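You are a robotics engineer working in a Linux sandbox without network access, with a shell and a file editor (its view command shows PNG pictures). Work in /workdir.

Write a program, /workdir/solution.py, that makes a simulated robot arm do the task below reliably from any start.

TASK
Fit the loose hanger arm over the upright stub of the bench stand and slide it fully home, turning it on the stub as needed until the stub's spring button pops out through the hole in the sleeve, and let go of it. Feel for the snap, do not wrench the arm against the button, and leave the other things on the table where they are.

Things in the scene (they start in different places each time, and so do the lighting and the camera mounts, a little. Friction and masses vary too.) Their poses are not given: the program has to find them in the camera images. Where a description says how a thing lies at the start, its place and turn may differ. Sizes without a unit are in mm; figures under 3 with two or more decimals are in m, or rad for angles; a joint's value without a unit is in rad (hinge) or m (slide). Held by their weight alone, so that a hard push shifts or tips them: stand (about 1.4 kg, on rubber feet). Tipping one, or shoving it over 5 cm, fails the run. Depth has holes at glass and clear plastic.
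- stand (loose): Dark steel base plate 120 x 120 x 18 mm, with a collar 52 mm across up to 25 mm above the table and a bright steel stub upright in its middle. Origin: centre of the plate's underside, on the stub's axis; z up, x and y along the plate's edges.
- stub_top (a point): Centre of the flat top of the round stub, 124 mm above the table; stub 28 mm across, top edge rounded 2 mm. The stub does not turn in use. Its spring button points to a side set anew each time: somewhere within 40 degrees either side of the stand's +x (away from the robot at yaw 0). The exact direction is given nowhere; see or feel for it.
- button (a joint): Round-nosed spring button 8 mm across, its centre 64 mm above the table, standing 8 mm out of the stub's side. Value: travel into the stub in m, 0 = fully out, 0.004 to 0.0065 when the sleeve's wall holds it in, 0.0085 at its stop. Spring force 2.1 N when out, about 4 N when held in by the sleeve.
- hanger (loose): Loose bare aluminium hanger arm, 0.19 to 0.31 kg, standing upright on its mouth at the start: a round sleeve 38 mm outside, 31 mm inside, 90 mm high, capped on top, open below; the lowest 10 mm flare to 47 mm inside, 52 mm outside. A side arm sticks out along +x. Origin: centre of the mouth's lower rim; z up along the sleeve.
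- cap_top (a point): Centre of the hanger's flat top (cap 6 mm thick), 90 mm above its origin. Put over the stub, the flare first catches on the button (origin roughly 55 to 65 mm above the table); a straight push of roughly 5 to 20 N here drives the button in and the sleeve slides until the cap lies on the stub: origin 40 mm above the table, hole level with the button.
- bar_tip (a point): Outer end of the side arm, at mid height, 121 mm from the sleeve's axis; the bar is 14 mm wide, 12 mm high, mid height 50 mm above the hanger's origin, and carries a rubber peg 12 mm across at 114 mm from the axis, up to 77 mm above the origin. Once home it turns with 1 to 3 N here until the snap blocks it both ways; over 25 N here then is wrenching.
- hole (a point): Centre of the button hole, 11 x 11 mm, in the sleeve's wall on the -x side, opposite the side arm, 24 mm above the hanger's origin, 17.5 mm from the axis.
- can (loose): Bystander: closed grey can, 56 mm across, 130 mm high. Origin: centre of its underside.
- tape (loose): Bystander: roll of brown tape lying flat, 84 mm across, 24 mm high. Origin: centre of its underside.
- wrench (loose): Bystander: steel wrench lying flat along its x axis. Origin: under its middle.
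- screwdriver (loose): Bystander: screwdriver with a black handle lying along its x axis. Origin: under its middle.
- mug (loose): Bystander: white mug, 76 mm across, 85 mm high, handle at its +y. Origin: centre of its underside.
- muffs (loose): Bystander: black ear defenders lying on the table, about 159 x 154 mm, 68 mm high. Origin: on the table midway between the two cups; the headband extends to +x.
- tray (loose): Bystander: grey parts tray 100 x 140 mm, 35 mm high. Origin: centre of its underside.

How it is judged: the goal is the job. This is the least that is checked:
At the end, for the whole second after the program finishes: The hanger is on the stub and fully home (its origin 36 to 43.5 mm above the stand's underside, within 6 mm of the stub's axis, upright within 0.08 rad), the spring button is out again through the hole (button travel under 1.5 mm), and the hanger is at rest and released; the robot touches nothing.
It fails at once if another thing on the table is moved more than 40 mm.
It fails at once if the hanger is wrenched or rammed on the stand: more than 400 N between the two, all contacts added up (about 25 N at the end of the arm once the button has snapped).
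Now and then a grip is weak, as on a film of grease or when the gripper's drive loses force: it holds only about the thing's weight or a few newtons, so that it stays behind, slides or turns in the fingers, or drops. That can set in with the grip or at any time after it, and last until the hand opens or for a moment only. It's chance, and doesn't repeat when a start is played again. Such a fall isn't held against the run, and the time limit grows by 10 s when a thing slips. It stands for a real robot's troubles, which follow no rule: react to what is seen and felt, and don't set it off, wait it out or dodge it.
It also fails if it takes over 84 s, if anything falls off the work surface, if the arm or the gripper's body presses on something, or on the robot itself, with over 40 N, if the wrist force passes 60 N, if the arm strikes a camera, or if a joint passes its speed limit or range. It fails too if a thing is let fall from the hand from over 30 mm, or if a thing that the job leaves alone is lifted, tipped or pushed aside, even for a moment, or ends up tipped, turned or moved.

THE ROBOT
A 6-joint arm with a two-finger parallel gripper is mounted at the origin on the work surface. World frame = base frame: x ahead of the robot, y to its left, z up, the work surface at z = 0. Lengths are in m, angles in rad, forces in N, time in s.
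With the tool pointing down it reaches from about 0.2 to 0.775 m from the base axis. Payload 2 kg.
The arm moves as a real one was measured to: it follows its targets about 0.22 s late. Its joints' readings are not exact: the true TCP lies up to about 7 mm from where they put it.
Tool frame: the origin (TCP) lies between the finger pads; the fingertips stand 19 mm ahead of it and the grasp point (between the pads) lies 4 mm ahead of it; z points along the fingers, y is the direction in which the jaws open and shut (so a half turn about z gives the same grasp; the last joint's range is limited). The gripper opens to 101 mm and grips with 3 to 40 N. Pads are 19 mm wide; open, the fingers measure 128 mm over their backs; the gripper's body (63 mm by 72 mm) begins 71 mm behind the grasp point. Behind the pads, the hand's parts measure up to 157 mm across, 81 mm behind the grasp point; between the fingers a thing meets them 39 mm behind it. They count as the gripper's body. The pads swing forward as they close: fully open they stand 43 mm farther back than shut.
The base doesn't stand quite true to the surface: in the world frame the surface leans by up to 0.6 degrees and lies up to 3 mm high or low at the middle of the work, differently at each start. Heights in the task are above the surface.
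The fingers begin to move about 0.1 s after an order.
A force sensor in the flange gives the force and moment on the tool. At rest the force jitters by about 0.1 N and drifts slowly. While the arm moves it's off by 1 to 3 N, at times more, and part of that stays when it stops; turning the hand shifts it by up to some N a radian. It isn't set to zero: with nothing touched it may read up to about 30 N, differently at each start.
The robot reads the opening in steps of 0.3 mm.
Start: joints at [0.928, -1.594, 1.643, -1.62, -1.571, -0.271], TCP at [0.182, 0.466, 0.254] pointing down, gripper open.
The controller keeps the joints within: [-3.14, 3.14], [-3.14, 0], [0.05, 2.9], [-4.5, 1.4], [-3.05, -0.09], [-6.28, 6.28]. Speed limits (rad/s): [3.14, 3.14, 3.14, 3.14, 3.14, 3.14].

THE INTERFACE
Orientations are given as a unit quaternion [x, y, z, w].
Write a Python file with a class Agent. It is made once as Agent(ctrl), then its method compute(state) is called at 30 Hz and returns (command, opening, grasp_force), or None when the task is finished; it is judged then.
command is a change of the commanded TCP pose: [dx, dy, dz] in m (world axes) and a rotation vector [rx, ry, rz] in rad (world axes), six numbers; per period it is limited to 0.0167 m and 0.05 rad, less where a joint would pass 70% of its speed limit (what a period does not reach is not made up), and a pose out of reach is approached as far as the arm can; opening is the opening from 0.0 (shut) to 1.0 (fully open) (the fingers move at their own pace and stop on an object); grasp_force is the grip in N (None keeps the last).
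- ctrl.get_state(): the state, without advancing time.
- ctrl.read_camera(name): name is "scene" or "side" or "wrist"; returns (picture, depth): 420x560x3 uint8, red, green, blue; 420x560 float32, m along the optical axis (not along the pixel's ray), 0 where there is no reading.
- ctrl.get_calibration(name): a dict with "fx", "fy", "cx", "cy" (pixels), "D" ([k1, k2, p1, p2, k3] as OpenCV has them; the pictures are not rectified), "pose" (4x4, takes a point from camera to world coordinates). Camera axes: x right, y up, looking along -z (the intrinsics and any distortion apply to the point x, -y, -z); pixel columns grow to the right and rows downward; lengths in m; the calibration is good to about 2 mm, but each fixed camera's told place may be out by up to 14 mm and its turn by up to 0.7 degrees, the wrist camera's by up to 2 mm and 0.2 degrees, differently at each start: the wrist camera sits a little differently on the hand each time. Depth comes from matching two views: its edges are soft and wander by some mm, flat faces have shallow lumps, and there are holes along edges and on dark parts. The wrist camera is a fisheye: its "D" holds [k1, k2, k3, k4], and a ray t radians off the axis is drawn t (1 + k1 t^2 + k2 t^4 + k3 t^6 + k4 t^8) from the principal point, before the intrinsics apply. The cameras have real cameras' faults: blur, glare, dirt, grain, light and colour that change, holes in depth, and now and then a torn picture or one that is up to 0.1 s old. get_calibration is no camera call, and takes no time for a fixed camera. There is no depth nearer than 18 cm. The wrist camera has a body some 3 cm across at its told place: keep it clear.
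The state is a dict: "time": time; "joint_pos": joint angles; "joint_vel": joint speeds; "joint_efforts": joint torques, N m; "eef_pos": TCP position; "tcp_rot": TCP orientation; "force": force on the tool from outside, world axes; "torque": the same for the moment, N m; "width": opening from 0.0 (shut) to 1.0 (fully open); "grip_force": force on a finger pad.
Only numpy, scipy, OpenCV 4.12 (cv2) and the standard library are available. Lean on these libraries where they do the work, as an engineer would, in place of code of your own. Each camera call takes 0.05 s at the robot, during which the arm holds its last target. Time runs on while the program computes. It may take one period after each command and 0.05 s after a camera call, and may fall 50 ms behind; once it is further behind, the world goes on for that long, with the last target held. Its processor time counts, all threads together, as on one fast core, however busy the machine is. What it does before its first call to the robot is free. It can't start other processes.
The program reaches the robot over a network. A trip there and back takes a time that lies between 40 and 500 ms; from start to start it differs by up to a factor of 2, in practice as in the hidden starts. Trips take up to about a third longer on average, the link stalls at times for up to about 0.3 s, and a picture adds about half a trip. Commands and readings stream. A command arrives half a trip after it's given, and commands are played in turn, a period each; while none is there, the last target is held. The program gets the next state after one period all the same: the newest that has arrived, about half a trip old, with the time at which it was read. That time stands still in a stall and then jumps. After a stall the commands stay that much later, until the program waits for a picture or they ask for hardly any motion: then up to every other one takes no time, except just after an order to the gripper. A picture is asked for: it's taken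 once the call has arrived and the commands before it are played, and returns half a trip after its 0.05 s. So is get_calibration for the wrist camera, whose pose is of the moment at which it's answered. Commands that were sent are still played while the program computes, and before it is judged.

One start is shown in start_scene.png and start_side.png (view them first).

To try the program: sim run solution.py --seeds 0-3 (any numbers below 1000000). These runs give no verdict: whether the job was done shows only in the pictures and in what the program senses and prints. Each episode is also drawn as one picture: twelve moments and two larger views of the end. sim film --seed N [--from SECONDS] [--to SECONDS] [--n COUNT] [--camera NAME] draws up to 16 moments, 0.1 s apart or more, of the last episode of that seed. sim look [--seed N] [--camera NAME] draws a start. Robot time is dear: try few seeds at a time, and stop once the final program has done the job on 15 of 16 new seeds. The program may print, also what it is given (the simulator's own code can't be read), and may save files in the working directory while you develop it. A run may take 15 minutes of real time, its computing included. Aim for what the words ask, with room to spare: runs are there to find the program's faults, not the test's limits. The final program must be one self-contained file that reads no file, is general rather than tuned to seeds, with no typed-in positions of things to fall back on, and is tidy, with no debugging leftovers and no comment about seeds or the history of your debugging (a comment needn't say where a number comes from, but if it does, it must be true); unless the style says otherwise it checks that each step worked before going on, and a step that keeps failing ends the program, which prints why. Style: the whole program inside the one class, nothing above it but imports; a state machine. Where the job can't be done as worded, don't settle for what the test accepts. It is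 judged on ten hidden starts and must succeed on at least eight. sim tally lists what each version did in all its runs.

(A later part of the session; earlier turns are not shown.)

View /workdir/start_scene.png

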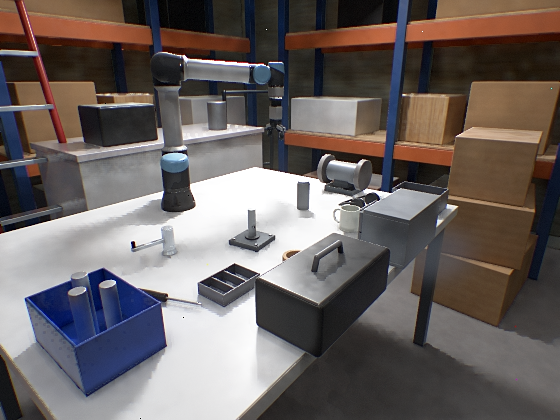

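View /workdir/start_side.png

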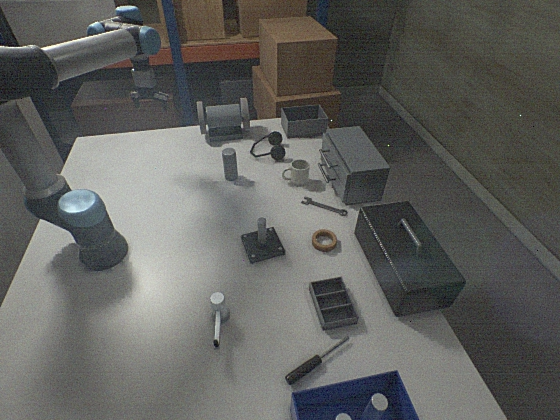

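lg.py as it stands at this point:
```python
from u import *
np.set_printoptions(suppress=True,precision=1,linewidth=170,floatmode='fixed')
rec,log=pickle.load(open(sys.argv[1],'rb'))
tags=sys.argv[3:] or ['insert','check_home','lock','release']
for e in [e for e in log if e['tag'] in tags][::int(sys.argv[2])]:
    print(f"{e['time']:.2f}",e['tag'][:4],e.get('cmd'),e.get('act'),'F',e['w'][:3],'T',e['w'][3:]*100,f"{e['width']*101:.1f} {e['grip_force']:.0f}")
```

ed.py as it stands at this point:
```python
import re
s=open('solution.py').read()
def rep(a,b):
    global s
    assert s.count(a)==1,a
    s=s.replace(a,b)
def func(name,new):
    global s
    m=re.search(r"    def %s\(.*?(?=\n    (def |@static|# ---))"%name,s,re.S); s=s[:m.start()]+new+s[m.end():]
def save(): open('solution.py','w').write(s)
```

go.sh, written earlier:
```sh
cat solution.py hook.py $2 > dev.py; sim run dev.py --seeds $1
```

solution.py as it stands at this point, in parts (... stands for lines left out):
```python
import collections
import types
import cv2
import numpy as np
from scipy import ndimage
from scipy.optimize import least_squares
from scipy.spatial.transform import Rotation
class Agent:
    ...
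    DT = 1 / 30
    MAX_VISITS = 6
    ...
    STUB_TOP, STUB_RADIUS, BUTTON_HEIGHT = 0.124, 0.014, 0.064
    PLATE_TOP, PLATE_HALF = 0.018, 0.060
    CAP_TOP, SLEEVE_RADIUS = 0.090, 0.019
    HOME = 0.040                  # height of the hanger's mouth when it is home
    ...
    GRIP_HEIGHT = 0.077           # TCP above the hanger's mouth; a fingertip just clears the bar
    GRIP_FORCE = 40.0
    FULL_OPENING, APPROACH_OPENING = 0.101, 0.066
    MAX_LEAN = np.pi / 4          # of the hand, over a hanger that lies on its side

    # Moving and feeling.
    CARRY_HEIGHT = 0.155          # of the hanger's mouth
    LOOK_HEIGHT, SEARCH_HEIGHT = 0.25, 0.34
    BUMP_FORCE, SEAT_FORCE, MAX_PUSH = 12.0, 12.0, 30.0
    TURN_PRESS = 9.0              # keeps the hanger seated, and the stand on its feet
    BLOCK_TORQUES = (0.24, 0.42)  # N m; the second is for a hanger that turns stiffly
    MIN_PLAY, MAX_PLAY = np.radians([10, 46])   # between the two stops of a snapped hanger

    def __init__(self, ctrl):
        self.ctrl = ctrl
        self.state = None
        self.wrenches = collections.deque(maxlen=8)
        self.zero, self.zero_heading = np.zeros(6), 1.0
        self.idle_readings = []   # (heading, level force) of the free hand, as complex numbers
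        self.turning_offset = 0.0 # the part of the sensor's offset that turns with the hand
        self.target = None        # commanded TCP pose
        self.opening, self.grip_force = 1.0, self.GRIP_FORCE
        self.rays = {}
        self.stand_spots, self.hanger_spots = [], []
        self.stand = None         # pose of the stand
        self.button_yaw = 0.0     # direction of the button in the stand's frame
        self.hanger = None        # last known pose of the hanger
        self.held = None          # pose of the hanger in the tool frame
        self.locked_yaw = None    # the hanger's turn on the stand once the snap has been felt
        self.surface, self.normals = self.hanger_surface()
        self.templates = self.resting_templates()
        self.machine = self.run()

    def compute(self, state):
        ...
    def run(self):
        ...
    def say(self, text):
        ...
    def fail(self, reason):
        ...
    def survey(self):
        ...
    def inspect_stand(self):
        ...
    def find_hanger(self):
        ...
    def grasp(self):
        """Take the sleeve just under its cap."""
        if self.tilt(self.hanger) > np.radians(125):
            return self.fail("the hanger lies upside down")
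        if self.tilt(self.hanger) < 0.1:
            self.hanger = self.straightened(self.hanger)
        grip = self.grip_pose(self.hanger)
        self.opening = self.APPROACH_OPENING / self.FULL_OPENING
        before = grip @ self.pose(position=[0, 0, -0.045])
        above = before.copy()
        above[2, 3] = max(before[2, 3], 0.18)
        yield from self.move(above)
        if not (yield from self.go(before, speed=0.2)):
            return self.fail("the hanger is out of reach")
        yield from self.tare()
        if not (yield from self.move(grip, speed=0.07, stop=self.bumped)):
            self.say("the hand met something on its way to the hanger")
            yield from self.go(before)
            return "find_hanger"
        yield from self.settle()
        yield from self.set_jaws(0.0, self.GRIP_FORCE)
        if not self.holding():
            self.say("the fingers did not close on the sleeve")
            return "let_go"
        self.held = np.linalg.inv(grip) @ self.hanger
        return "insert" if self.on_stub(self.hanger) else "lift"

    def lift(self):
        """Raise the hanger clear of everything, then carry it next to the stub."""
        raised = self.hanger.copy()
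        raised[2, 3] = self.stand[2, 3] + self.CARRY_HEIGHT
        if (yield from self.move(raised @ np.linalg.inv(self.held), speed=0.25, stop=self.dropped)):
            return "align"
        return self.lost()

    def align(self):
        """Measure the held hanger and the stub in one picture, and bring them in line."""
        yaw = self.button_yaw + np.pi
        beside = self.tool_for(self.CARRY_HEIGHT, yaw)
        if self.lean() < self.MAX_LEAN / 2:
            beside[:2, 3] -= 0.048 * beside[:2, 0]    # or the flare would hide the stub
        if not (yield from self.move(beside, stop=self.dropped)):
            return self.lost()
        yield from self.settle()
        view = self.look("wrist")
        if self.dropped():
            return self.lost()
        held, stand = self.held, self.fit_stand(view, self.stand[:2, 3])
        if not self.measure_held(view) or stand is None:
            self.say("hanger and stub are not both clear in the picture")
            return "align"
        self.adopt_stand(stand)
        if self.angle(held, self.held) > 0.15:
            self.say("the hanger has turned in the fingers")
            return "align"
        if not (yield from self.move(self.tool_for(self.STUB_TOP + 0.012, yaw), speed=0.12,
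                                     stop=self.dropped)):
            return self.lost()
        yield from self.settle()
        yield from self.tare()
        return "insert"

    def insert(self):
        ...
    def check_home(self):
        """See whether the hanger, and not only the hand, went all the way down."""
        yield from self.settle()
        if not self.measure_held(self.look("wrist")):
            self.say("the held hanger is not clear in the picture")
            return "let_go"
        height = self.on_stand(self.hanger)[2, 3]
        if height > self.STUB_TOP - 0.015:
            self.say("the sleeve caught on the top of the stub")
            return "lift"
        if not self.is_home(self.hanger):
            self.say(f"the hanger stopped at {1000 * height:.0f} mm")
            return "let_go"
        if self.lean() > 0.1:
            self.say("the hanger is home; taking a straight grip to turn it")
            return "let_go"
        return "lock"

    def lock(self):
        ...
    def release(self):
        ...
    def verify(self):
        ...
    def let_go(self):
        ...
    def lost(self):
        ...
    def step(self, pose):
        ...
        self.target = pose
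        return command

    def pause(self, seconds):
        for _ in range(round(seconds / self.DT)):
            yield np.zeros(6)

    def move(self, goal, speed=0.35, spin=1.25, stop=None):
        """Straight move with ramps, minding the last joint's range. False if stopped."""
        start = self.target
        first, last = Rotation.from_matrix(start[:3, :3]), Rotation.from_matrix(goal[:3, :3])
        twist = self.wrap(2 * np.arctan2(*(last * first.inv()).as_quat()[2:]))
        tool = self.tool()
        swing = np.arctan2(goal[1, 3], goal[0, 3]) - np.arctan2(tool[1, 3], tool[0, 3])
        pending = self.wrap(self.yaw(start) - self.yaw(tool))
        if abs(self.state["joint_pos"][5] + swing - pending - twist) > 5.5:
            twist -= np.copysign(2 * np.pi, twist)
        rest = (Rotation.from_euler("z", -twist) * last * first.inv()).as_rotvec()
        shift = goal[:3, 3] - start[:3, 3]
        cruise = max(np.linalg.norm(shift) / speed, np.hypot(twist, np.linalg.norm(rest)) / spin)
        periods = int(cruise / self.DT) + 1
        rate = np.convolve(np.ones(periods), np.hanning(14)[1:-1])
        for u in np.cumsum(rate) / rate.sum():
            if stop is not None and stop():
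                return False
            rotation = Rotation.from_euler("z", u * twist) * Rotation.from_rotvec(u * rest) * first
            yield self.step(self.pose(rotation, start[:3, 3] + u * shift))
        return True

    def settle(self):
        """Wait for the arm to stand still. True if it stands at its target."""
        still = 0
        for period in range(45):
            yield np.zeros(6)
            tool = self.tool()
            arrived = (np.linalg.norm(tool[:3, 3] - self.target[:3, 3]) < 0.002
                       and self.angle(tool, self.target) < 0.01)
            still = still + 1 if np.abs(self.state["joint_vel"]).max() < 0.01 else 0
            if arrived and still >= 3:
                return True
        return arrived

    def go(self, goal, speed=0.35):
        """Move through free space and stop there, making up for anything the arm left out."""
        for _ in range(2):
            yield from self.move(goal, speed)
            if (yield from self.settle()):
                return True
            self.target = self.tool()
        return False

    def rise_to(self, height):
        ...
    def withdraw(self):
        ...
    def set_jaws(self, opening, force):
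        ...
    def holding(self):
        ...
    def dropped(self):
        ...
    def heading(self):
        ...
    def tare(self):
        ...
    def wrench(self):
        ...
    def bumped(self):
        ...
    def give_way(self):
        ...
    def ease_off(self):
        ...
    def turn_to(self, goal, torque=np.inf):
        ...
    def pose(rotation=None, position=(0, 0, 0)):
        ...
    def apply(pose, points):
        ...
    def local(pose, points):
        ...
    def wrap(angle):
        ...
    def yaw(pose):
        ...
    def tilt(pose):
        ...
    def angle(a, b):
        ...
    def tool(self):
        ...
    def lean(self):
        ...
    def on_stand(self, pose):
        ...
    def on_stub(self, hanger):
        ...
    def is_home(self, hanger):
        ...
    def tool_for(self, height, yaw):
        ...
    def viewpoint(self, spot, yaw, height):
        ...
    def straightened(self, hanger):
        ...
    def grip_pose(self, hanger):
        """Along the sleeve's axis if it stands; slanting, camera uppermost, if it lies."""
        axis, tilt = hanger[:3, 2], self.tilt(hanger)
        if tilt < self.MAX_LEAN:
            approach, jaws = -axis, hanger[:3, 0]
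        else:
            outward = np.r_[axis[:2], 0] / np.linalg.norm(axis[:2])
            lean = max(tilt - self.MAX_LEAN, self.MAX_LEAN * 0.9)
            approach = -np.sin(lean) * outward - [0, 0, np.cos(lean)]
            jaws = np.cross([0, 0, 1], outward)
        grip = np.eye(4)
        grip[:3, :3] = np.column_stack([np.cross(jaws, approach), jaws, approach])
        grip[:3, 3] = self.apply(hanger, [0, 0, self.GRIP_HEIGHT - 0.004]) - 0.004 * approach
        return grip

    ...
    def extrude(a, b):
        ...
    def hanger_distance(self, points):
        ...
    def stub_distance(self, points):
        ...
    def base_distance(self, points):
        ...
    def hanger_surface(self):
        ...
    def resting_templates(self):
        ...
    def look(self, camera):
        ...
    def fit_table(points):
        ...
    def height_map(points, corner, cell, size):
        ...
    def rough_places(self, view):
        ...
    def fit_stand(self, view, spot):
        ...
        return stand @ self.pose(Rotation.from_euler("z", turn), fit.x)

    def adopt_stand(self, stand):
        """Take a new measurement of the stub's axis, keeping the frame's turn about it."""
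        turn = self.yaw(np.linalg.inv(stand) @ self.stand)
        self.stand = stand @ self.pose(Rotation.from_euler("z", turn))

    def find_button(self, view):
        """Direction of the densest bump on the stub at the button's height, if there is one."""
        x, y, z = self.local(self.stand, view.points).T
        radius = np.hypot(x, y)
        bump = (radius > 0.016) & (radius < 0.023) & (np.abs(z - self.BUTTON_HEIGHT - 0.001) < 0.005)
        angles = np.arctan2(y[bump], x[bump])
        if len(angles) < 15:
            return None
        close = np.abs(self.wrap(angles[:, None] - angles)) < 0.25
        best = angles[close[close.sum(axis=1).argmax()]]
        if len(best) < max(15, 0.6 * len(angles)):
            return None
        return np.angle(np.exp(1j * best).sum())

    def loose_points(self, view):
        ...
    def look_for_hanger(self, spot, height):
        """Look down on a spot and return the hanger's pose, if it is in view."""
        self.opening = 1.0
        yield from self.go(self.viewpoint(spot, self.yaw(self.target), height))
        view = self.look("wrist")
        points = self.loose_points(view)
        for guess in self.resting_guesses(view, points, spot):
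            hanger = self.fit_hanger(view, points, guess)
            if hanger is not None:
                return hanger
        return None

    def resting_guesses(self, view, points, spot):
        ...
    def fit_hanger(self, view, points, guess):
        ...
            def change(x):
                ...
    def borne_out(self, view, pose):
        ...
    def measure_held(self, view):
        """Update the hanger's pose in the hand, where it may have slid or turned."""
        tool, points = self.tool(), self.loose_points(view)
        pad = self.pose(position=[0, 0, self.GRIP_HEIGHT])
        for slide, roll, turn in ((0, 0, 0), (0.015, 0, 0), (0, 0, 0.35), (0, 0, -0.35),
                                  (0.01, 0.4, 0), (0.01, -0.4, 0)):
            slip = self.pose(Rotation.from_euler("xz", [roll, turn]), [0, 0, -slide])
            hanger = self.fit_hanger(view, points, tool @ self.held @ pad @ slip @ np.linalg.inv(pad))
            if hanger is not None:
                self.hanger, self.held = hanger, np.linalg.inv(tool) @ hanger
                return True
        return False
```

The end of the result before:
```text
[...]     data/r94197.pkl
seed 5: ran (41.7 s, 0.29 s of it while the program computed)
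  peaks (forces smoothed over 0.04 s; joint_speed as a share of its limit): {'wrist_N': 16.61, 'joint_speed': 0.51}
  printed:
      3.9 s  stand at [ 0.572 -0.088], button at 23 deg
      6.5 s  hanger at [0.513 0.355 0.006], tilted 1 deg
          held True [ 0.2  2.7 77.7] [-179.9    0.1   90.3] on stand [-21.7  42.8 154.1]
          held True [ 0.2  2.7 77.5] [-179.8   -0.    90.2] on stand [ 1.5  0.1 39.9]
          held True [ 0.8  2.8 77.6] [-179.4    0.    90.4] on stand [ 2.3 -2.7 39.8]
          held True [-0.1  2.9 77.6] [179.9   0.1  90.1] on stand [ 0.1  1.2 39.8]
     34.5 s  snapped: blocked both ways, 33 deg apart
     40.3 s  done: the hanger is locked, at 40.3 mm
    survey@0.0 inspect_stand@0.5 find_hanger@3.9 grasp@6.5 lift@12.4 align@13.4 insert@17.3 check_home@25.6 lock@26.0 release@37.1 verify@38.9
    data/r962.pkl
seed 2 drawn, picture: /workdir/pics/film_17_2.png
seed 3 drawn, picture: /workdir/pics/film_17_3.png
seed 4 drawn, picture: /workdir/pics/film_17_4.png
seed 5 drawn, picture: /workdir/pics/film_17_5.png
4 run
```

```bash
cd /workdir; python3 lg.py data/r99805.pkl 12 grasp lift align insert lock let_go | sed -n '12,100p'; python3 lg.py data/r94197.pkl 6 grasp lift align | sed -n '14,40p'
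```

View /workdir/pics/film_17_2.png

```text
9.72 gras None None F [ 0.4 -0.3 -0.0] T [0.8 0.4 0.7] 66.0 0
10.12 gras None None F [ 0.3 -0.2 -0.1] T [-0.8 -0.0  0.6] 66.0 0
10.52 gras None None F [-0.1  0.1 -0.2] T [-0.8 -0.4 -0.2] 66.0 0
10.93 gras None None F [-0.7  0.3  3.6] T [ 7.7 20.3  0.2] 37.1 36
11.32 lift [ -41.3  184.7   22.9 -147.5] [ -41.3  184.8    1.7 -147.5] F [0.2 0.5 2.0] T [ 17.5 -17.2   0.1] 37.1 37
11.72 lift [ -40.3  184.6  119.0 -147.5] [ -40.8  184.7   43.1 -147.5] F [-0.2  0.8 -2.9] T [-1.0  1.8  0.4] 37.1 37
12.12 alig [ -39.9  184.4  155.6 -147.4] [ -39.2  184.7  131.3 -147.5] F [-0.1  0.5 -2.2] T [-2.7  1.4  1.3] 37.1 37
12.52 alig [ -36.2  165.8  155.5 -127.3] [ -39.6  182.4  154.4 -145.0] F [ 0.3 -0.4 -2.8] T [ 1.0  3.0 -0.1] 37.1 37
12.93 alig [-31.0 139.1 155.4 -98.7] [ -35.3  160.7  155.3 -121.7] F [-0.5  1.3 -2.1] T [-5.3 -4.1  1.9] 37.1 37
13.32 alig [-25.6 112.3 155.4 -70.2] [-30.0 134.1 155.2 -93.4] F [ 0.2  1.5 -2.5] T [ -6.7 -11.9   2.7] 37.1 37
13.72 alig [-19.9  85.4 155.3 -41.6] [-24.6 107.3 155.2 -64.9] F [-0.5  0.2 -2.7] T [ -5.1 -18.2   3.3] 37.1 37
14.12 alig [-14.1  58.8 155.2 -13.1] [-18.9  80.5 155.1 -36.3] F [ 0.7  0.3 -2.1] T [ -0.1 -22.1   2.3] 37.1 37
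14.53 alig [-11.4  46.6 155.2  -0.0] [-13.3  54.8 155.0  -8.9] F [-0.7 -0.1 -2.7] T [  1.8 -23.9   2.5] 37.1 37
14.92 alig [-11.4  46.6 155.2  -0.0] [-11.6  47.0 155.0  -0.4] F [-0.7  0.3 -2.4] T [  8.0 -23.0   1.9] 37.1 37
15.57 alig [-13.0  40.8 153.7  -0.4] [-13.9  43.2 154.6  -0.4] F [-0.6  0.7 -2.1] T [  8.5 -22.3   1.1] 37.1 37
15.97 alig [ -2.0   6.2 138.7  -0.1] [-10.8  33.9 150.6  -0.3] F [ 0.1  0.7 -1.6] T [ 14.6 -20.5   1.3] 37.1 37
16.36 alig [  0.0   0.0 136.0  -0.0] [ -1.7   5.0 137.9  -0.1] F [ 0.1 -0.0 -2.0] T [ -0.8 -27.7   1.0] 37.1 37
16.76 alig [  0.0   0.0 136.0  -0.0] [ -0.2   0.2 135.9  -0.0] F [-0.6  0.1 -2.3] T [  4.8 -26.0   2.0] 37.1 37
17.16 inse [ -0.0   0.0 129.4  -0.0] [ -0.1   0.0 134.6  -0.0] F [-0.2 -0.0 -0.1] T [ 1.3 -0.4  1.1] 37.1 37
17.56 inse [ -0.0   0.0 122.2  -0.0] [ -0.1   0.0 128.0   0.0] F [ 0.5 -0.0  0.1] T [1.4 0.6 1.0] 37.1 37
17.97 inse [ -0.0   0.0 115.1  -0.0] [ -0.1   0.1 120.7   0.0] F [ 0.1 -0.4  0.1] T [1.2 0.5 1.7] 37.1 37
18.36 inse [ -0.0   0.0 107.8  -0.0] [ -0.1   0.0 113.7   0.0] F [ 0.3 -0.1  0.3] T [0.3 1.5 1.0] 37.1 37
18.76 inse [-0.0  0.0 96.2 -0.0] [ -0.1   0.0 105.9  -0.0] F [0.3 0.1 0.3] T [2.1 0.6 0.2] 37.1 37
19.16 inse [-0.0  0.0 82.2 -0.0] [-0.2  0.0 93.8 -0.0] F [0.1 0.3 0.0] T [1.2 0.2 1.2] 37.1 37
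19.56 inse [ 0.0  0.0 69.9 -0.0] [-0.1  0.0 84.4 -0.0] F [ 0.1 -0.2 -0.1] T [ 1.0  1.0 -0.7] 37.1 37
19.97 inse [ 0.0  0.0 64.6 -0.0] [-0.2  0.1 71.6 -0.0] F [ 0.2 -0.1 -0.5] T [0.3 0.3 0.7] 37.1 37
20.37 inse [-0.0  0.0 60.6 -0.0] [-0.2  0.1 65.2 -0.0] F [ 0.0 -0.4 -0.0] T [1.3 0.1 0.7] 37.1 37
20.77 inse [ 0.0  0.0 56.7 -0.0] [ 0.4  0.1 61.5  0.0] F [2.5 0.5 2.7] T [ 24.0 -83.3  -0.2] 37.1 38
21.16 inse [ 0.1  0.0 53.2 -0.0] [ 0.6  0.0 57.8  0.0] F [2.6 0.5 3.7] T [  26.2 -103.1   -0.7] 37.1 38
21.57 inse [ 0.3  0.0 49.6 -0.0] [ 0.6  0.1 53.9  0.0] F [3.2 0.3 1.4] T [  24.4 -114.7   -0.8] 37.1 38
21.97 inse [ 0.4  0.1 45.7 -0.0] [ 0.6  0.1 50.3  0.0] F [ 2.9 -0.2  1.3] T [ 18.9 -99.8   0.3] 37.1 38
22.37 inse [ 0.6  0.0 42.8 -0.0] [ 0.7  0.1 46.4  0.0] F [2.7 0.0 1.0] T [ 14.3 -81.9  -0.1] 37.1 37
22.76 inse [ 0.6  0.0 41.2 -0.0] [ 0.7 -0.0 43.6  0.0] F [-1.3 -0.3  7.0] T [ 9.8 38.0  2.6] 37.1 39
23.17 inse [ 0.6  0.0 40.3 -0.0] [ 0.8 -0.1 41.8 -0.0] F [-1.4 -0.7  7.6] T [-4.5 41.3  1.7] 37.1 41
23.56 inse [ 0.6  0.0 39.4 -0.0] [ 0.8 -0.1 40.7 -0.0] F [-1.6 -0.8  7.8] T [-6.0 46.1  0.7] 37.1 43
23.96 inse [ 0.6  0.0 38.5 -0.0] [ 0.8 -0.1 39.6 -0.0] F [-1.7 -0.8  8.0] T [-8.5 48.6  1.3] 37.1 44
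24.37 inse [ 0.6  0.0 37.6 -0.0] [ 0.9 -0.1 38.7 -0.0] F [-1.3 -0.7  8.0] T [-7.7 44.6 -0.2] 37.1 46
24.76 inse [ 0.6  0.0 36.7 -0.0] [ 0.9 -0.1 37.8 -0.0] F [-1.3 -0.8  7.9] T [-6.1 43.3  1.1] 37.1 46
25.17 inse [ 0.6  0.0 35.8 -0.0] [ 0.9 -0.1 36.9 -0.0] F [-1.1 -0.9  8.0] T [-7.4 46.3  2.3] 37.1 47
25.56 inse [ 0.6  0.0 35.0 -0.0] [ 0.9 -0.1 36.1 -0.0] F [-1.6 -1.0  8.2] T [-7.6 47.2  2.8] 37.1 48
25.97 inse [ 0.6  0.0 34.1 -0.0] [ 0.9 -0.1 35.2 -0.0] F [-1.5 -0.9  8.2] T [-8.5 50.4  1.8] 37.1 49
26.37 inse [ 0.6  0.0 33.3 -0.0] [ 1.0 -0.2 34.6 -0.0] F [-2.9 -0.5 12.5] T [ 7.1 92.8  2.9] 37.1 53
26.77 inse [ 0.3  0.0 33.6 -0.0] [ 1.1 -0.2 34.4  0.0] F [-5.7 -0.3 19.7] T [ 24.5 197.8   4.0] 37.1 56
27.16 inse [ 0.1  0.0 33.9 -0.0] [ 1.0 -0.3 34.5 -0.0] F [-0.1 -1.1 11.8] T [-6.8 17.3  1.7] 37.1 55
27.93 lock [ 0.6 -0.2 39.6  2.0] [ 1.3 -0.4 40.2  0.3] F [ 1.7 -1.3  8.2] T [ -9.7 -46.7   0.7] 37.1 54
28.32 lock [ 0.6 -0.2 39.6  6.1] [ 1.2 -0.3 40.2  2.8] F [-0.1 -0.8  9.7] T [ 0.7  5.3 -0.5] 37.1 54
28.73 lock [ 0.6 -0.2 39.6 10.2] [ 1.2 -0.4 40.2  6.5] F [ 0.8 -0.8  9.5] T [-7.1  7.3 -1.4] 37.1 54
29.12 lock [ 0.6 -0.2 39.6 14.3] [ 1.2 -0.6 40.2 10.4] F [ 0.5 -2.6  9.2] T [-61.9   2.5  -5.5] 37.1 53
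29.52 lock [ 0.5 -0.3 39.6 18.0] [ 1.0 -0.8 40.3 14.4] F [-1.8 -2.9 12.0] T [-79.9  83.5 -12.8] 37.1 54
29.93 lock [ 0.2 -0.5 39.6 20.0] [ 0.8 -0.9 40.2 18.0] F [-4.5 -2.7 13.1] T [-62.1 157.0 -20.9] 37.1 56
30.32 lock [-0.0 -0.7 39.6 21.1] [ 0.6 -1.0 40.2 20.0] F [-2.6 -1.7 12.2] T [-47.5 113.0 -20.7] 37.1 57
30.73 lock [-0.1 -0.7 39.6 22.3] [ 0.4 -1.1 40.2 21.2] F [-2.0 -1.3 11.7] T [-28.9  82.3 -20.2] 37.1 58
31.12 lock [-0.1 -0.8 39.6 23.8] [ 0.3 -1.1 40.2 22.4] F [-1.7 -1.4 11.3] T [-25.7  77.0 -18.1] 37.1 59
31.52 lock [-0.1 -0.8 39.6 25.6] [ 0.3 -1.2 40.2 23.9] F [-1.8 -1.3 11.3] T [-34.6  86.8 -13.9] 37.1 59
31.93 lock [-0.2 -0.8 39.6 27.9] [ 0.2 -1.2 40.2 25.8] F [-2.5 -1.6 11.6] T [-51.6 104.0 -10.3] 37.1 60
32.33 lock [-0.4 -1.0 39.6 30.5] [ 0.1 -1.3 40.2 28.0] F [-2.5 -2.2 11.5] T [-61.2 109.9  -9.7] 37.1 59
32.73 lock [-0.6 -1.2 39.6 31.6] [-0.1 -1.6 40.2 30.5] F [-2.9 -3.3 11.7] T [-94.1 116.1 -31.0] 37.1 59
33.12 lock [-0.7 -1.4 39.6 31.6] [-0.2 -1.9 40.2 31.5] F [-1.6 -3.0 10.7] T [-86.3  75.8 -43.4] 37.1 59
33.77 let_ [ 0.4 -2.8 39.8 17.2] [ 0.4 -2.9 39.8 17.2] F [-0.0 -0.3  2.5] T [9.9 7.4 0.2] 46.3 0
34.17 let_ [ 0.4 -2.8 39.8 16.8] [ 0.4 -2.8 39.8 17.2] F [ 0.4 -0.3  2.2] T [ 7.2  6.0 -0.1] 66.0 0
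34.58 let_ [-0.1 -2.3 42.9 -5.4] [ 0.3 -2.7 40.3 13.4] F [ 0.2 -0.0  1.9] T [ 8.3  4.9 -0.1] 66.0 0
34.98 let_ [ -0.5  -1.5  46.9 -34.0] [-0.1 -2.4 42.8 -4.4] F [-0.3  0.5  1.9] T [ 3.9  3.7 -1.0] 66.0 0
35.38 let_ [ -0.4  -0.6  50.9 -62.6] [ -0.5  -1.6  46.6 -31.6] F [-0.3  0.2  2.0] T [-1.9  3.3  1.9] 66.0 0
35.78 let_ [  0.2   0.2  54.8 -91.2] [ -0.4  -0.7  50.6 -60.8] F [ 0.9 -0.3  2.5] T [-6.1  7.8  2.4] 66.0 0
36.18 let_ [   1.0    0.6   58.8 -119.9] [  0.1   0.1  54.6 -89.4] F [-0.4  0.7  1.7] T [-9.8 11.3  2.0] 66.0 0
36.58 let_ [   2.0    0.6   62.8 -148.5] [   1.0    0.6   58.5 -117.4] F [0.4 0.3 1.9] T [-10.5  16.4   1.3] 66.0 0
36.98 let_ [   2.9    0.1   66.7 -177.1] [   1.9    0.6   62.4 -146.0] F [-0.4  0.9  1.4] T [-8.1 22.4  0.6] 66.0 0
37.38 let_ [  3.4  -0.7  70.7 154.3] [   2.8    0.2   66.4 -174.7] F [-0.4  1.8  2.2] T [-3.4 25.4 -0.9] 66.0 0
37.78 let_ [  3.5  -1.6  74.7 125.7] [  3.4  -0.6  70.4 156.1] F [0.4 0.3 1.2] T [ 2.8 25.5 -3.0] 66.0 0
38.18 let_ [ 3.2 -2.5 78.7 97.1] [  3.5  -1.6  74.4 127.5] F [0.8 0.5 1.6] T [ 6.9 22.9 -3.0] 66.0 0
38.58 let_ [ 2.5 -3.1 82.6 68.5] [ 3.2 -2.4 78.3 99.5] F [0.2 0.6 1.5] T [11.8 21.1 -3.0] 66.0 0
38.98 let_ [ 1.6 -3.2 86.6 39.9] [ 2.5 -3.1 82.4 70.3] F [ 0.8 -0.8  1.6] T [12.6 15.2 -2.6] 66.0 0
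39.38 let_ [ 0.9 -3.0 89.7 17.6] [ 1.7 -3.2 86.3 42.3] F [ 0.4 -0.5  2.3] T [11.0  9.1 -2.3] 66.0 0
39.77 let_ [  1.2  -3.0 115.2  17.2] [ 1.0 -3.1 89.4 20.1] F [0.2 0.0 1.9] T [ 8.6  6.1 -0.8] 66.0 0
41.77 gras [-27.6  -1.7 167.5  14.5] [-31.1  -1.1 176.1  17.2] F [ 0.3 -0.3  1.8] T [10.6  6.2 -1.1] 101.1 0
42.16 gras [ -2.7  -5.6 106.9  -4.5] [-20.9  -2.8 152.7   9.7] F [-0.3 -0.3  2.2] T [6.2 8.0 0.4] 66.0 0
42.57 gras [-2.3 -5.7 94.3 -4.9] [ -3.5  -5.5 108.7  -3.9] F [ 0.3 -0.4  2.3] T [3.7 5.2 1.1] 66.0 0
42.96 gras [-2.3 -5.7 90.9 -4.9] [-2.4 -5.7 93.5 -4.8] F [ 0.2 -0.5  2.1] T [5.6 5.8 0.5] 66.0 0
43.36 gras [-2.3 -5.7 90.9 -4.9] [-2.3 -5.7 91.0 -4.9] F [ 0.0 -0.3  2.0] T [4.5 5.7 0.9] 66.0 0
43.77 gras [-2.3 -5.7 76.3 -4.9] [-2.3 -5.7 90.0 -4.9] F [0.1 0.2 0.5] T [ 0.3 -0.4 -0.5] 66.0 0
44.16 gras [-2.3 -5.7 50.1 -4.9] [-2.2 -5.7 71.5 -4.9] F [ 0.4 -0.2 -0.2] T [-0.1 -0.2  0.5] 66.0 0
44.56 gras [-2.3 -5.7 45.9 -4.9] [-2.3 -5.7 49.3 -4.9] F [-0.3 -0.0 -0.3] T [ 0.1 -0.1  0.4] 66.0 0
44.96 gras [-2.3 -5.7 45.9 -4.9] [-2.3 -5.7 46.0 -4.9] F [-0.1  0.3  0.2] T [-1.2  0.2 -0.7] 66.0 0
45.37 gras [-2.3 -5.7 45.9 -4.9] [-0.5 -5.1 47.1 -4.9] F [8.2 5.8 8.6] T [ 184.1 -276.0   -3.9] 37.1 37
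45.77 inse [ 0.1 -3.4 39.4  9.7] [ 1.2 -3.4 41.2  9.7] F [ 6.8  5.3 10.7] T [ 175.4 -223.4   -1.5] 37.1 37
46.16 inse [ 0.1 -3.2 39.6  9.7] [ 1.5 -3.4 41.1  9.7] F [-2.6  3.4 22.7] T [116.2  73.7   2.7] 37.1 38
46.57 inse [-0.1 -3.1 40.1  9.7] [ 1.4 -3.3 41.2  9.7] F [ 0.2  1.6 16.5] T [58.8 -6.4  1.7] 37.1 38
46.96 inse [ 0.0 -3.0 40.3  9.7] [ 1.3 -3.2 41.3  9.7] F [ 3.5  0.6 10.0] T [  24.0 -113.7   -0.3] 37.1 37
47.71 lock [-3.0 -1.7 39.2  8.9] [-1.9 -1.9 40.2  6.8] F [3.6 0.4 8.9] T [  17.1 -119.2   -3.9] 37.1 37
8.36 gras None None F [-0.1  0.6  0.3] T [-1.1  0.2  0.4] 66.0 0
8.56 gras None None F [-0.7 -0.3 -0.3] T [ 0.3 -0.5 -0.0] 66.0 0
8.76 gras None None F [-0.1  0.3 -0.3] T [ 0.3 -0.4  2.5] 66.0 0
8.96 gras None None F [0.3 0.0 0.3] T [-1.0  0.8  0.3] 66.0 0
9.16 gras None None F [ 0.1 -0.2  0.4] T [-1.1 -0.0  0.5] 66.0 0
9.36 gras None None F [ 0.1 -0.0  0.4] T [-0.6  1.7 -0.3] 66.0 0
9.55 gras None None F [ 0.2 -0.2  0.2] T [-0.8  0.2 -0.3] 50.4 0
9.76 gras None None F [-0.3 -0.1  2.7] T [-9.6 19.9 -0.8] 37.1 37
9.95 lift [  42.7 -163.1    1.8   78.6] [  42.8 -163.2   -1.0   78.6] F [-0.3 -0.3  2.6] T [-9.8 19.0 -0.6] 37.1 37
10.15 lift [  42.8 -163.4   35.5   78.6] [  42.5 -163.1   -0.8   78.6] F [-0.1 -0.2 -1.9] T [-1.4 -1.3  0.1] 37.6 21
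10.35 lift [  43.0 -163.7   84.4   78.6] [  42.3 -163.1   12.2   78.6] F [-0.1  0.1 -4.9] T [ 4.0 -1.3  0.9] 36.8 48
10.56 lift [  43.2 -164.0  132.1   78.6] [  43.3 -163.6   51.6   78.6] F [ 0.0 -0.4 -4.3] T [ 3.4 -2.1 -1.6] 36.8 48
10.76 lift [  43.3 -164.1  153.3   78.6] [  43.9 -164.0   98.3   78.6] F [-0.4 -0.9 -3.7] T [ 2.8 -1.7  1.8] 36.8 48
10.96 alig [  42.8 -161.7  153.8   77.7] [  44.0 -164.2  136.6   78.6] F [ 0.4 -0.1 -2.0] T [ 1.6 -1.6 -0.5] 36.8 48
11.16 alig [  36.5 -135.2  154.0   67.9] [  43.3 -163.6  150.3   78.4] F [-0.2 -0.4 -2.0] T [-2.4  0.9  0.4] 36.8 48
11.36 alig [ 27.4 -96.7 154.3  53.6] [  40.4 -152.2  152.9   74.1] F [-0.9 -1.0 -3.1] T [-13.6  -1.2   0.6] 36.8 48
11.56 alig [ 18.4 -58.2 154.5  39.3] [  33.6 -122.0  153.7   63.0] F [-0.3 -0.3 -3.7] T [-3.7 -4.7  2.7] 36.8 48
11.76 alig [  9.4 -19.7 154.8  25.0] [ 25.1 -85.0 154.1  49.3] F [ 0.2  1.1 -3.3] T [ 0.7 -7.4  1.6] 36.8 48
11.96 alig [  0.4  18.7 155.1  10.7] [ 16.2 -46.8 154.4  35.1] F [-0.6 -0.9 -0.6] T [ -0.6 -10.2   3.0] 36.8 48
12.15 alig [ -5.8  45.2 155.3   0.9] [  7.6 -10.0 154.7  21.5] F [-0.5 -0.2 -2.4] T [ -0.1 -10.0   4.6] 36.8 48
12.35 alig [ -6.4  47.6 155.3   0.0] [ -0.8  25.3 155.0   8.4] F [ 0.1  0.9 -1.5] T [ 11.2 -12.9   4.9] 36.8 48
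12.56 alig [ -6.4  47.6 155.3   0.0] [ -5.3  43.1 155.1   1.8] F [-0.1  0.3 -2.7] T [  7.2 -14.5   4.4] 36.8 48
12.75 alig [ -6.4  47.6 155.3   0.0] [ -6.3  46.7 155.1   0.4] F [-0.4  0.1 -2.3] T [ -1.8 -14.2   6.6] 36.8 48
12.96 alig [ -6.4  47.6 155.3   0.0] [ -6.5  47.4 155.1   0.1] F [-0.3 -0.1 -2.5] T [ -3.3 -13.8   6.4] 36.8 48
13.43 alig [ -5.8  42.8 151.9  -0.0] [ -6.1  44.1 152.1  -0.0] F [-0.1  0.1 -2.4] T [ -3.7 -14.1   6.2] 36.8 48
13.64 alig [ -3.9  28.8 146.7  -0.0] [ -6.1  43.8 152.0  -0.0] F [-0.1  0.4 -2.4] T [  1.1 -15.0   5.8] 36.8 48
13.84 alig [ -1.2   9.0 139.4  -0.0] [ -5.2  37.9 149.8  -0.0] F [ 0.5  0.5 -2.3] T [  6.5 -16.2   4.0] 36.8 48
```

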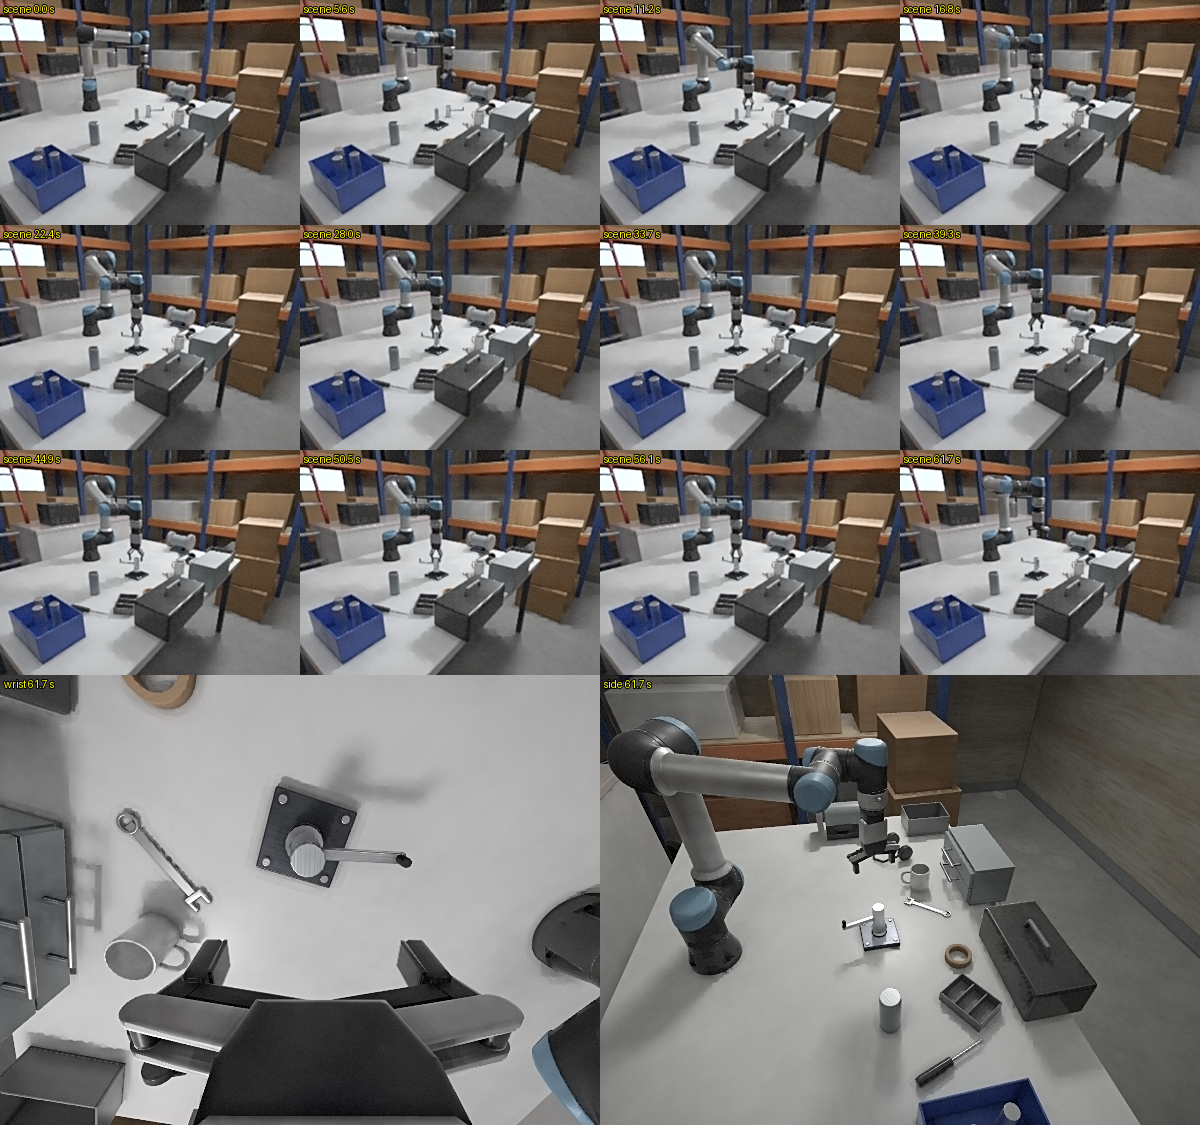

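```bash
cd /workdir; python3 - <<'E'
from ed import *
rep('''    def move(self, goal, speed=0.35, spin=1.25, stop=None):
        """Straight move with ramps, minding the last joint's range. False if stopped."""
''','''    def move(self, goal, speed=0.35, spin=1.25, stop=None, unwind=False):
        """Straight move with ramps; False if it was stopped.

        With unwind, the hand turns the long way round if the last joint would otherwise
        have too little range left for the work on the stub.
        """
''')
rep('''        tool = self.tool()
        swing = np.arctan2(goal[1, 3], goal[0, 3]) - np.arctan2(tool[1, 3], tool[0, 3])
        pending = self.wrap(self.yaw(start) - self.yaw(tool))
        if abs(self.state["joint_pos"][5] + swing - pending - twist) > 5.5:
            twist -= np.copysign(2 * np.pi, twist)
''','''        if unwind:
            swing = np.arctan2(goal[1, 3], goal[0, 3]) - np.arctan2(start[1, 3], start[0, 3])
            off_centre = self.state["joint_pos"][5] + swing - twist - self.WRIST_CENTRE
            if abs(off_centre) > np.pi + 0.2:
                twist += np.copysign(2 * np.pi, off_centre)
''')
rep("""    BUMP_FORCE,""","""    WRIST_CENTRE = 1.3            # last joint's angle, about, with the side arm towards the robot
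    BUMP_FORCE,""")
rep("yield from self.move(above)","yield from self.move(above, unwind=True)")
rep("self.move(beside, stop=self.dropped)","self.move(beside, stop=self.dropped, unwind=True)")
rep("""        yield from self.settle()
        if not self.measure_held(self.look("wrist")):
""","""        yield from self.settle()
        held = self.held
        if not self.measure_held(self.look("wrist")):
""")
rep("""        if self.lean() > 0.1:
""","""        if held[2, 3] - self.held[2, 3] > 0.003:
            self.say("the hanger is home, but the fingers slid on it")
            return "let_go"
        if self.lean() > 0.1:
""")
rep("""        self.locked_yaw = None ""","""        self.jaw_middle = 0.0     # where the wrist camera sees the middle of the jaws, along tool y
        self.locked_yaw = None """)
rep("""        grip[:3, 3] = self.apply(hanger, [0, 0, self.GRIP_HEIGHT - 0.004]) - 0.004 * approach
""","""        grasp_point = self.apply(hanger, [0, 0, self.GRIP_HEIGHT - 0.004])
        grip[:3, 3] = grasp_point - 0.004 * approach - self.jaw_middle * jaws
""")
rep("""np.linalg.inv(tool) @ hanger
""","""np.linalg.inv(tool) @ hanger
                self.jaw_middle = np.clip(self.apply(self.held, pad[:3, 3])[1], -0.003, 0.003)
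""")
save()
E
cat > t_drop.py <<'E'
_B2=Agent
class Agent(_B2):
    t0=None
    def compute(s,st):
        r=super().compute(st)
        if s.tag=='align' and s.t0 is None: s.t0=st['time']
        if r and s.t0 and 0.3<st['time']-s.t0<0.6: return r[0],0.5,r[2]
        return r
E
sh go.sh 6-7 t_drop.py
```

```text
seed 6: ran (54.29 s, 0.22 s of it while the program computed)
  peaks (forces smoothed over 0.04 s; joint_speed as a share of its limit): {'wrist_N': 18.46, 'joint_speed': 0.4}
  printed:
      3.6 s  stand at [0.482 0.024], button at 37 deg
      6.0 s  hanger at [0.4   0.354 0.01 ], tilted 0 deg
     14.0 s  the hanger slipped out of the fingers
     19.0 s  hanger at [0.426 0.354 0.019], tilted 24 deg
          held True [ 2.7  2.7 78.1] [-179.8    0.1   89.8] on stand [-29.8  34.4 153.8]
          held True [ 2.9  2.7 78.1] [-179.7    0.    89.8] on stand [ 2.   0.8 39.8]
          held True [ 3.3  2.8 78.1] [-179.5    0.1   90. ] on stand [ 3.1 -1.2 39.8]
          held True [ 2.3  2.8 78.2] [180.    0.1  89.5] on stand [ 0.7  2.4 39.8]
     47.0 s  snapped: blocked both ways, 31 deg apart
     52.8 s  done: the hanger is locked, at 40.2 mm
    survey@0.0 inspect_stand@0.6 find_hanger@3.6 grasp@6.0 lift@11.9 align@12.9 let_go@14.0 find_hanger@15.5 grasp@19.0 lift@24.0 align@25.0 insert@30.5 check_home@38.8 lock@39.2 release@49.5 verify@51.3
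    data/r97661.pkl
seed 7: ran (63.2 s, 0.49 s of it while the program computed)
  peaks (forces smoothed over 0.04 s; joint_speed as a share of its limit): {'wrist_N': 17.75, 'joint_speed': 0.43}
  printed:
      3.5 s  stand at [0.616 0.048], button at -13 deg
      6.0 s  hanger at [0.494 0.437 0.01 ], tilted 1 deg
     12.9 s  the hanger slipped out of the fingers
     17.9 s  hanger at [0.502 0.366 0.035], tilted 96 deg
          held True [51.5  1.2 58.4] [-135.2   -5.1   94.8] on stand [ -1.2   2.  152.8]
          held True [51.7  1.2 58.1] [-134.8   -5.    94.6] on stand [ 1.8 -0.6 40.1]
     38.2 s  the hanger is home; taking a straight grip to turn it
     42.0 s  hanger at [0.616 0.049 0.048], tilted 1 deg
          held True [ 0.6  0.9 77.4] [-179.6   -0.4   89.8] on stand [ 2.6 -0.8 41.1]
          held True [ 0.8  0.9 77.4] [-179.5   -0.3   90. ] on stand [ 1.9 -2.  41. ]
          held True [ 0.1  0.8 77.3] [179.9  -0.5  89.7] on stand [ 2.6  1.6 41.2]
     56.1 s  snapped: blocked both ways, 33 deg apart
     61.7 s  done: the hanger is locked, at 41.3 mm
    survey@0.0 inspect_stand@0.5 find_hanger@3.5 grasp@6.0 lift@10.6 align@11.6 let_go@12.9 find_hanger@14.6 grasp@17.9 lift@23.5 align@24.4 insert@29.4 check_home@37.9 let_go@38.2 find_hanger@40.0 grasp@42.0 insert@45.9 check_home@47.9 lock@48.3 release@58.5 verify@60.3
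    data/r1346.pkl
seed 6 drawn, picture: /workdir/pics/film_19_6.png
seed 7 drawn, picture: /workdir/pics/film_19_7.png
2 run
```

```bash
cd /workdir; sim film --seed 7 --from 17 --to 42 --n 12 --camera side
```

```text
picture: /workdir/pics/part_0_7.png
```

View /workdir/pics/part_0_7.png

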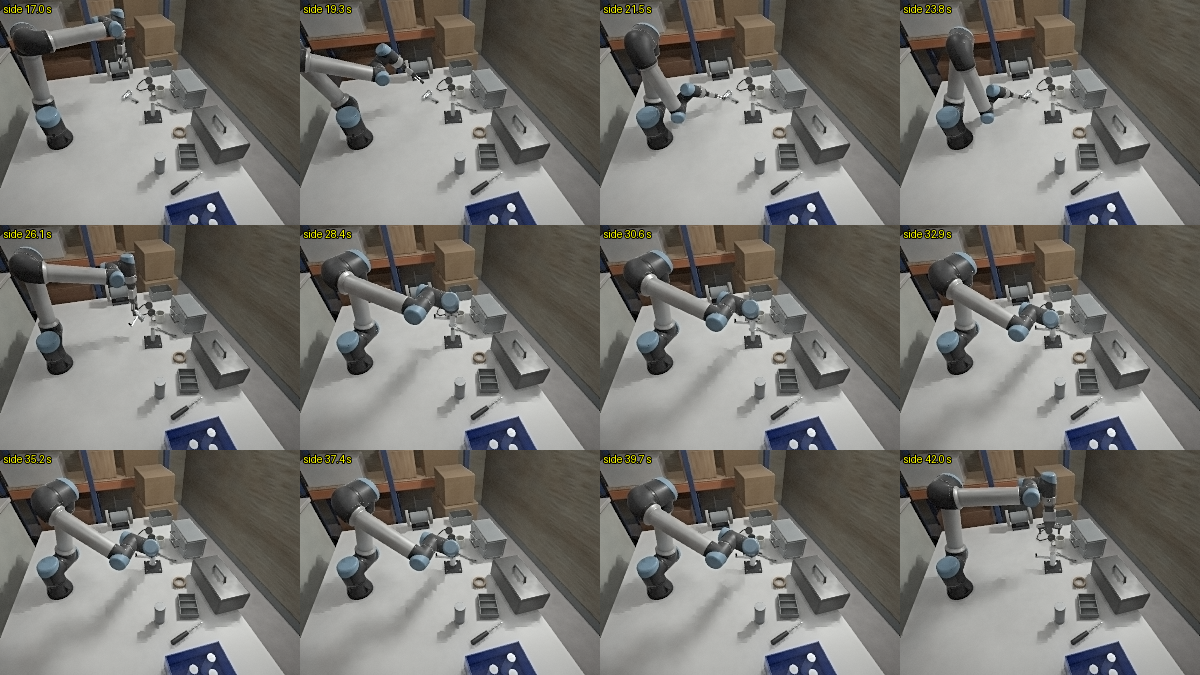

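```bash
cd /workdir; python3 - <<'E'
from ed import *
rep('''        yield from self.move(above, unwind=True)
        if not (yield from self.go(before, speed=0.2)):
            return self.fail("the hanger is out of reach")
        yield from self.tare()
        if not (yield from self.move(grip, speed=0.07, stop=self.bumped)):
            self.say("the hand met something on its way to the hanger")
            yield from self.go(before)
            return "find_hanger"
        yield from self.settle()
''','''        if not (yield from self.go(above, unwind=True)):
            return self.fail("the hanger is out of reach")
        yield from self.tare()
        if not ((yield from self.move(before, speed=0.15, stop=self.bumped))
                and (yield from self.move(grip, speed=0.07, stop=self.bumped))
                and (yield from self.settle()) and not self.bumped()):
            self.say("the hand did not get down to the hanger")
            yield from self.move(before if self.target[2, 3] < before[2, 3] else above)
            return "find_hanger"
''')
rep("def go(self, goal, speed=0.35):","def go(self, goal, unwind=False):")
rep("yield from self.move(goal, speed)","yield from self.move(goal, unwind=unwind)")
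func("lift",'''    def lift(self):
        """Raise the hanger clear of everything on the table."""
        raised = self.target.copy()
        raised[2, 3] = self.stand[2, 3] + self.CARRY_HEIGHT + self.GRIP_HEIGHT
        if (yield from self.move(raised, speed=0.25, stop=self.dropped)):
            return "align"
        return self.lost()
''')
rep('''    def find_button(self''','''    def level_stand(self, view):
        """Put the stand on the table as this view has it: the arm's errors vary with its pose."""
        self.stand[2, 3] = view.plane @ np.r_[self.stand[:2, 3], 1]

    def find_button(self''')
rep('''        points = self.loose_points(view)
        for guess''','''        self.level_stand(view)
        points = self.loose_points(view)
        for guess''')
rep('''        tool, points = self.tool(), self.loose_points(view)
''','''        self.level_stand(view)
        tool, points = self.tool(), self.loose_points(view)
''')
save()
E
cat > t_drop.py <<'E'
_B2=Agent
class Agent(_B2):
    t0=None
    def compute(s,st):
        r=super().compute(st)
        if s.tag=='align' and s.t0 is None:
            d=np.linalg.norm(s.target[:2,3]-s.stand[:2,3])
            if d<[.12,.06,.02,.006][int(os.environ.get('K',0)) if 0 else K]: s.t0=st['time']
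        if r and s.t0 and st['time']-s.t0<0.4: return r[0],0.5,r[2]
        return r
E
for k in 0 1 2 3; do (cat solution.py hook.py t_drop.py; echo "K=$k") > dev$k.py; sim run dev$k.py --seeds $((8+k)) > o$k.txt & done; wait; cat o?.txt
```

```text
seed 8: ran (77.25 s, 1.13 s of it while the program computed)
  peaks (forces smoothed over 0.04 s; joint_speed as a share of its limit): {'wrist_N': 16.48, 'joint_speed': 0.63}
  printed:
      4.0 s  stand at [0.588 0.073], button at 26 deg
      6.7 s  hanger at [ 0.49  -0.378  0.006], tilted 1 deg
     15.7 s  the hanger slipped out of the fingers
     25.4 s  hanger at [ 0.556 -0.107  0.031], tilted 94 deg
          held True [50.3  1.1 59. ] [134.9  -5.  -94.9] on stand [  1.8  -2.6 150.5]
          held True [50.7  1.1 58.5] [134.4  -5.  -94.8] on stand [-0.2  0.9 40.5]
     49.0 s  the hanger is home; taking a straight grip to turn it
     53.0 s  hanger at [0.591 0.078 0.045], tilted 1 deg
          held True [-1.8  2.  77.2] [-179.7    0.3   91. ] on stand [-2.5 -0.2 40.5]
          held True [-1.4  2.  77.2] [-179.3    0.3   91.1] on stand [-2.  -2.2 40.6]
          held True [-2.1  1.9 77.2] [-179.9    0.3   90.9] on stand [-3.5  0.7 40.5]
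     70.0 s  snapped: blocked both ways, 31 deg apart
     75.7 s  done: the hanger is locked, at 40.2 mm
    survey@0.0 inspect_stand@0.6 find_hanger@4.0 grasp@6.7 lift@11.9 align@12.9 let_go@15.7 find_hanger@17.3 grasp@25.4 lift@32.0 align@33.2 insert@40.3 check_home@48.6 let_go@49.0 find_hanger@50.8 grasp@53.0 insert@59.5 check_home@61.2 lock@61.7 release@72.4 verify@74.2
    data/r99840.pkl
seed 8 drawn, picture: /workdir/pics/film_20_8.png
1 run
seed 9: ran (39.75 s, 1.4 s of it while the program computed)
  peaks (forces smoothed over 0.04 s; joint_speed as a share of its limit): {'wrist_N': 4.91, 'joint_speed': 0.47}
  printed:
      3.7 s  stand at [0.65  0.059], button at 32 deg
      6.1 s  hanger at [ 0.502 -0.277  0.007], tilted 2 deg
     18.3 s  the hanger slipped out of the fingers
     23.3 s  hanger at [ 0.523 -0.118  0.024], tilted 85 deg
          held False [51.4  0.  55.9] [ 136.3  -10.5 -100.8] on stand [ -78.5 -202.3   17.8]
     34.2 s  hanger and stub are not both clear in the picture
          held False [51.4  0.  55.9] [ 136.3  -10.5 -100.8] on stand [ -78.5 -202.3   17.7]
     35.2 s  hanger and stub are not both clear in the picture
          held False [51.4  0.  55.9] [ 136.3  -10.5 -100.8] on stand [ -78.5 -202.3   17.8]
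     36.2 s  hanger and stub are not both clear in the picture
          held False [51.4  0.  55.9] [ 136.3  -10.5 -100.8] on stand [ -78.5 -202.3   17.9]
     37.1 s  hanger and stub are not both clear in the picture
          held False [51.4  0.  55.9] [ 136.3  -10.5 -100.8] on stand [ -78.5 -202.3   17.9]
     38.2 s  hanger and stub are not both clear in the picture
     38.2 s  giving up: step 'align' was tried 6 times
    survey@0.0 inspect_stand@0.5 find_hanger@3.7 grasp@6.1 lift@13.6 align@14.6 let_go@18.3 find_hanger@19.8 grasp@23.3 lift@28.6 align@29.8 align@34.2 align@35.2 align@36.2 align@37.1
    data/r97577.pkl
seed 9 drawn, picture: /workdir/pics/film_21_9.png
1 run
seed 10: stopped at 84.00 s: out of time (84.0 s, 0.58 s of it while the program computed)
  peaks (forces smoothed over 0.04 s; joint_speed as a share of its limit): {'wrist_N': 21.31, 'joint_speed': 0.69}
  printed:
      3.6 s  stand at [ 0.598 -0.003], button at 3 deg
      6.0 s  hanger at [ 0.458 -0.326  0.005], tilted 0 deg
     18.8 s  the hanger slipped out of the fingers
     23.7 s  hanger at [ 0.525 -0.058  0.031], tilted 95 deg
          held False [51.6  0.  55.6] [135.2  -5.2 -95.3] on stand [-60.2 -69.1  24.9]
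     40.3 s  hanger and stub are not both clear in the picture
          held True [48.1  0.4 57.4] [135.2  -4.9 -94.6] on stand [ -6.9  -4.2 153.2]
          held True [48.1  0.6 57.3] [135.1  -5.  -94.6] on stand [-1.2  0.6 41. ]
     59.7 s  the hanger is home; taking a straight grip to turn it
     65.1 s  hanger at [ 0.602 -0.004  0.045], tilted 1 deg
          held True [-2.8  0.1 77.2] [-179.4   -0.5   90.5] on stand [-0.3  2.9 40.6]
          held True [-2.6  0.2 76.9] [-179.2   -0.6   90.5] on stand [-0.9  1.3 40.9]
          held True [-3.3  0.2 77. ] [-179.9   -0.6   90.4] on stand [-1.1  4.4 40.8]
     81.2 s  snapped: blocked both ways, 31 deg apart
    survey@0.0 inspect_stand@0.5 find_hanger@3.6 grasp@6.0 lift@14.0 align@15.0 let_go@18.8 find_hanger@20.3 grasp@23.7 lift@32.3 align@33.5 align@40.3 insert@49.9 check_home@57.9 let_go@59.7 find_hanger@61.5 grasp@65.1 insert@71.4 check_home@73.1 lock@73.5
    data/r1706.pkl
seed 10 drawn, picture: /workdir/pics/film_22_10.png
1 run
seed 11: ran (66.4 s, 0.44 s of it while the program computed)
  peaks (forces smoothed over 0.04 s; joint_speed as a share of its limit): {'wrist_N': 21.9, 'joint_speed': 0.41}
  printed:
      3.7 s  stand at [ 0.454 -0.086], button at -24 deg
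      5.9 s  hanger at [ 0.609 -0.313  0.003], tilted 1 deg
          held True [-5.2  2.8 76.9] [-179.6    0.    90.3] on stand [ 18.8  49.7 152.5]
     17.0 s  the hanger slipped out of the fingers
     22.0 s  hanger at [0.475 0.011 0.026], tilted 95 deg
          held True [52.   3.  58.3] [-134.7   -5.4   95.8] on stand [  0.    1.6 152.4]
          held True [52.3  3.  58. ] [-134.5   -5.5   95.8] on stand [ 0.8 -1.  40.7]
     40.9 s  the hanger is home; taking a straight grip to turn it
     44.7 s  hanger at [ 0.454 -0.081  0.041], tilted 2 deg
          held True [ 0.4  2.5 77.3] [-179.6   -0.2   89.9] on stand [ 1.2 -0.8 40.6]
          held True [ 0.8  2.6 77.3] [-179.3   -0.1   90.2] on stand [ 0.3 -2.3 40.6]
          held True [ 0.1  2.5 77.3] [-179.9   -0.2   89.8] on stand [ 2.9  2.2 40.7]
     59.3 s  snapped: blocked both ways, 35 deg apart
     65.0 s  done: the hanger is locked, at 40.5 mm
    survey@0.0 inspect_stand@0.5 find_hanger@3.7 grasp@5.9 lift@12.4 align@13.4 insert@17.0 let_go@17.0 find_hanger@18.5 grasp@22.0 lift@27.4 align@28.6 insert@32.5 check_home@40.5 let_go@40.9 find_hanger@42.7 grasp@44.7 insert@48.9 check_home@50.6 lock@51.0 release@61.6 verify@63.3
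    data/r96276.pkl
seed 11 drawn, picture: /workdir/pics/film_23_11.png
1 run
```

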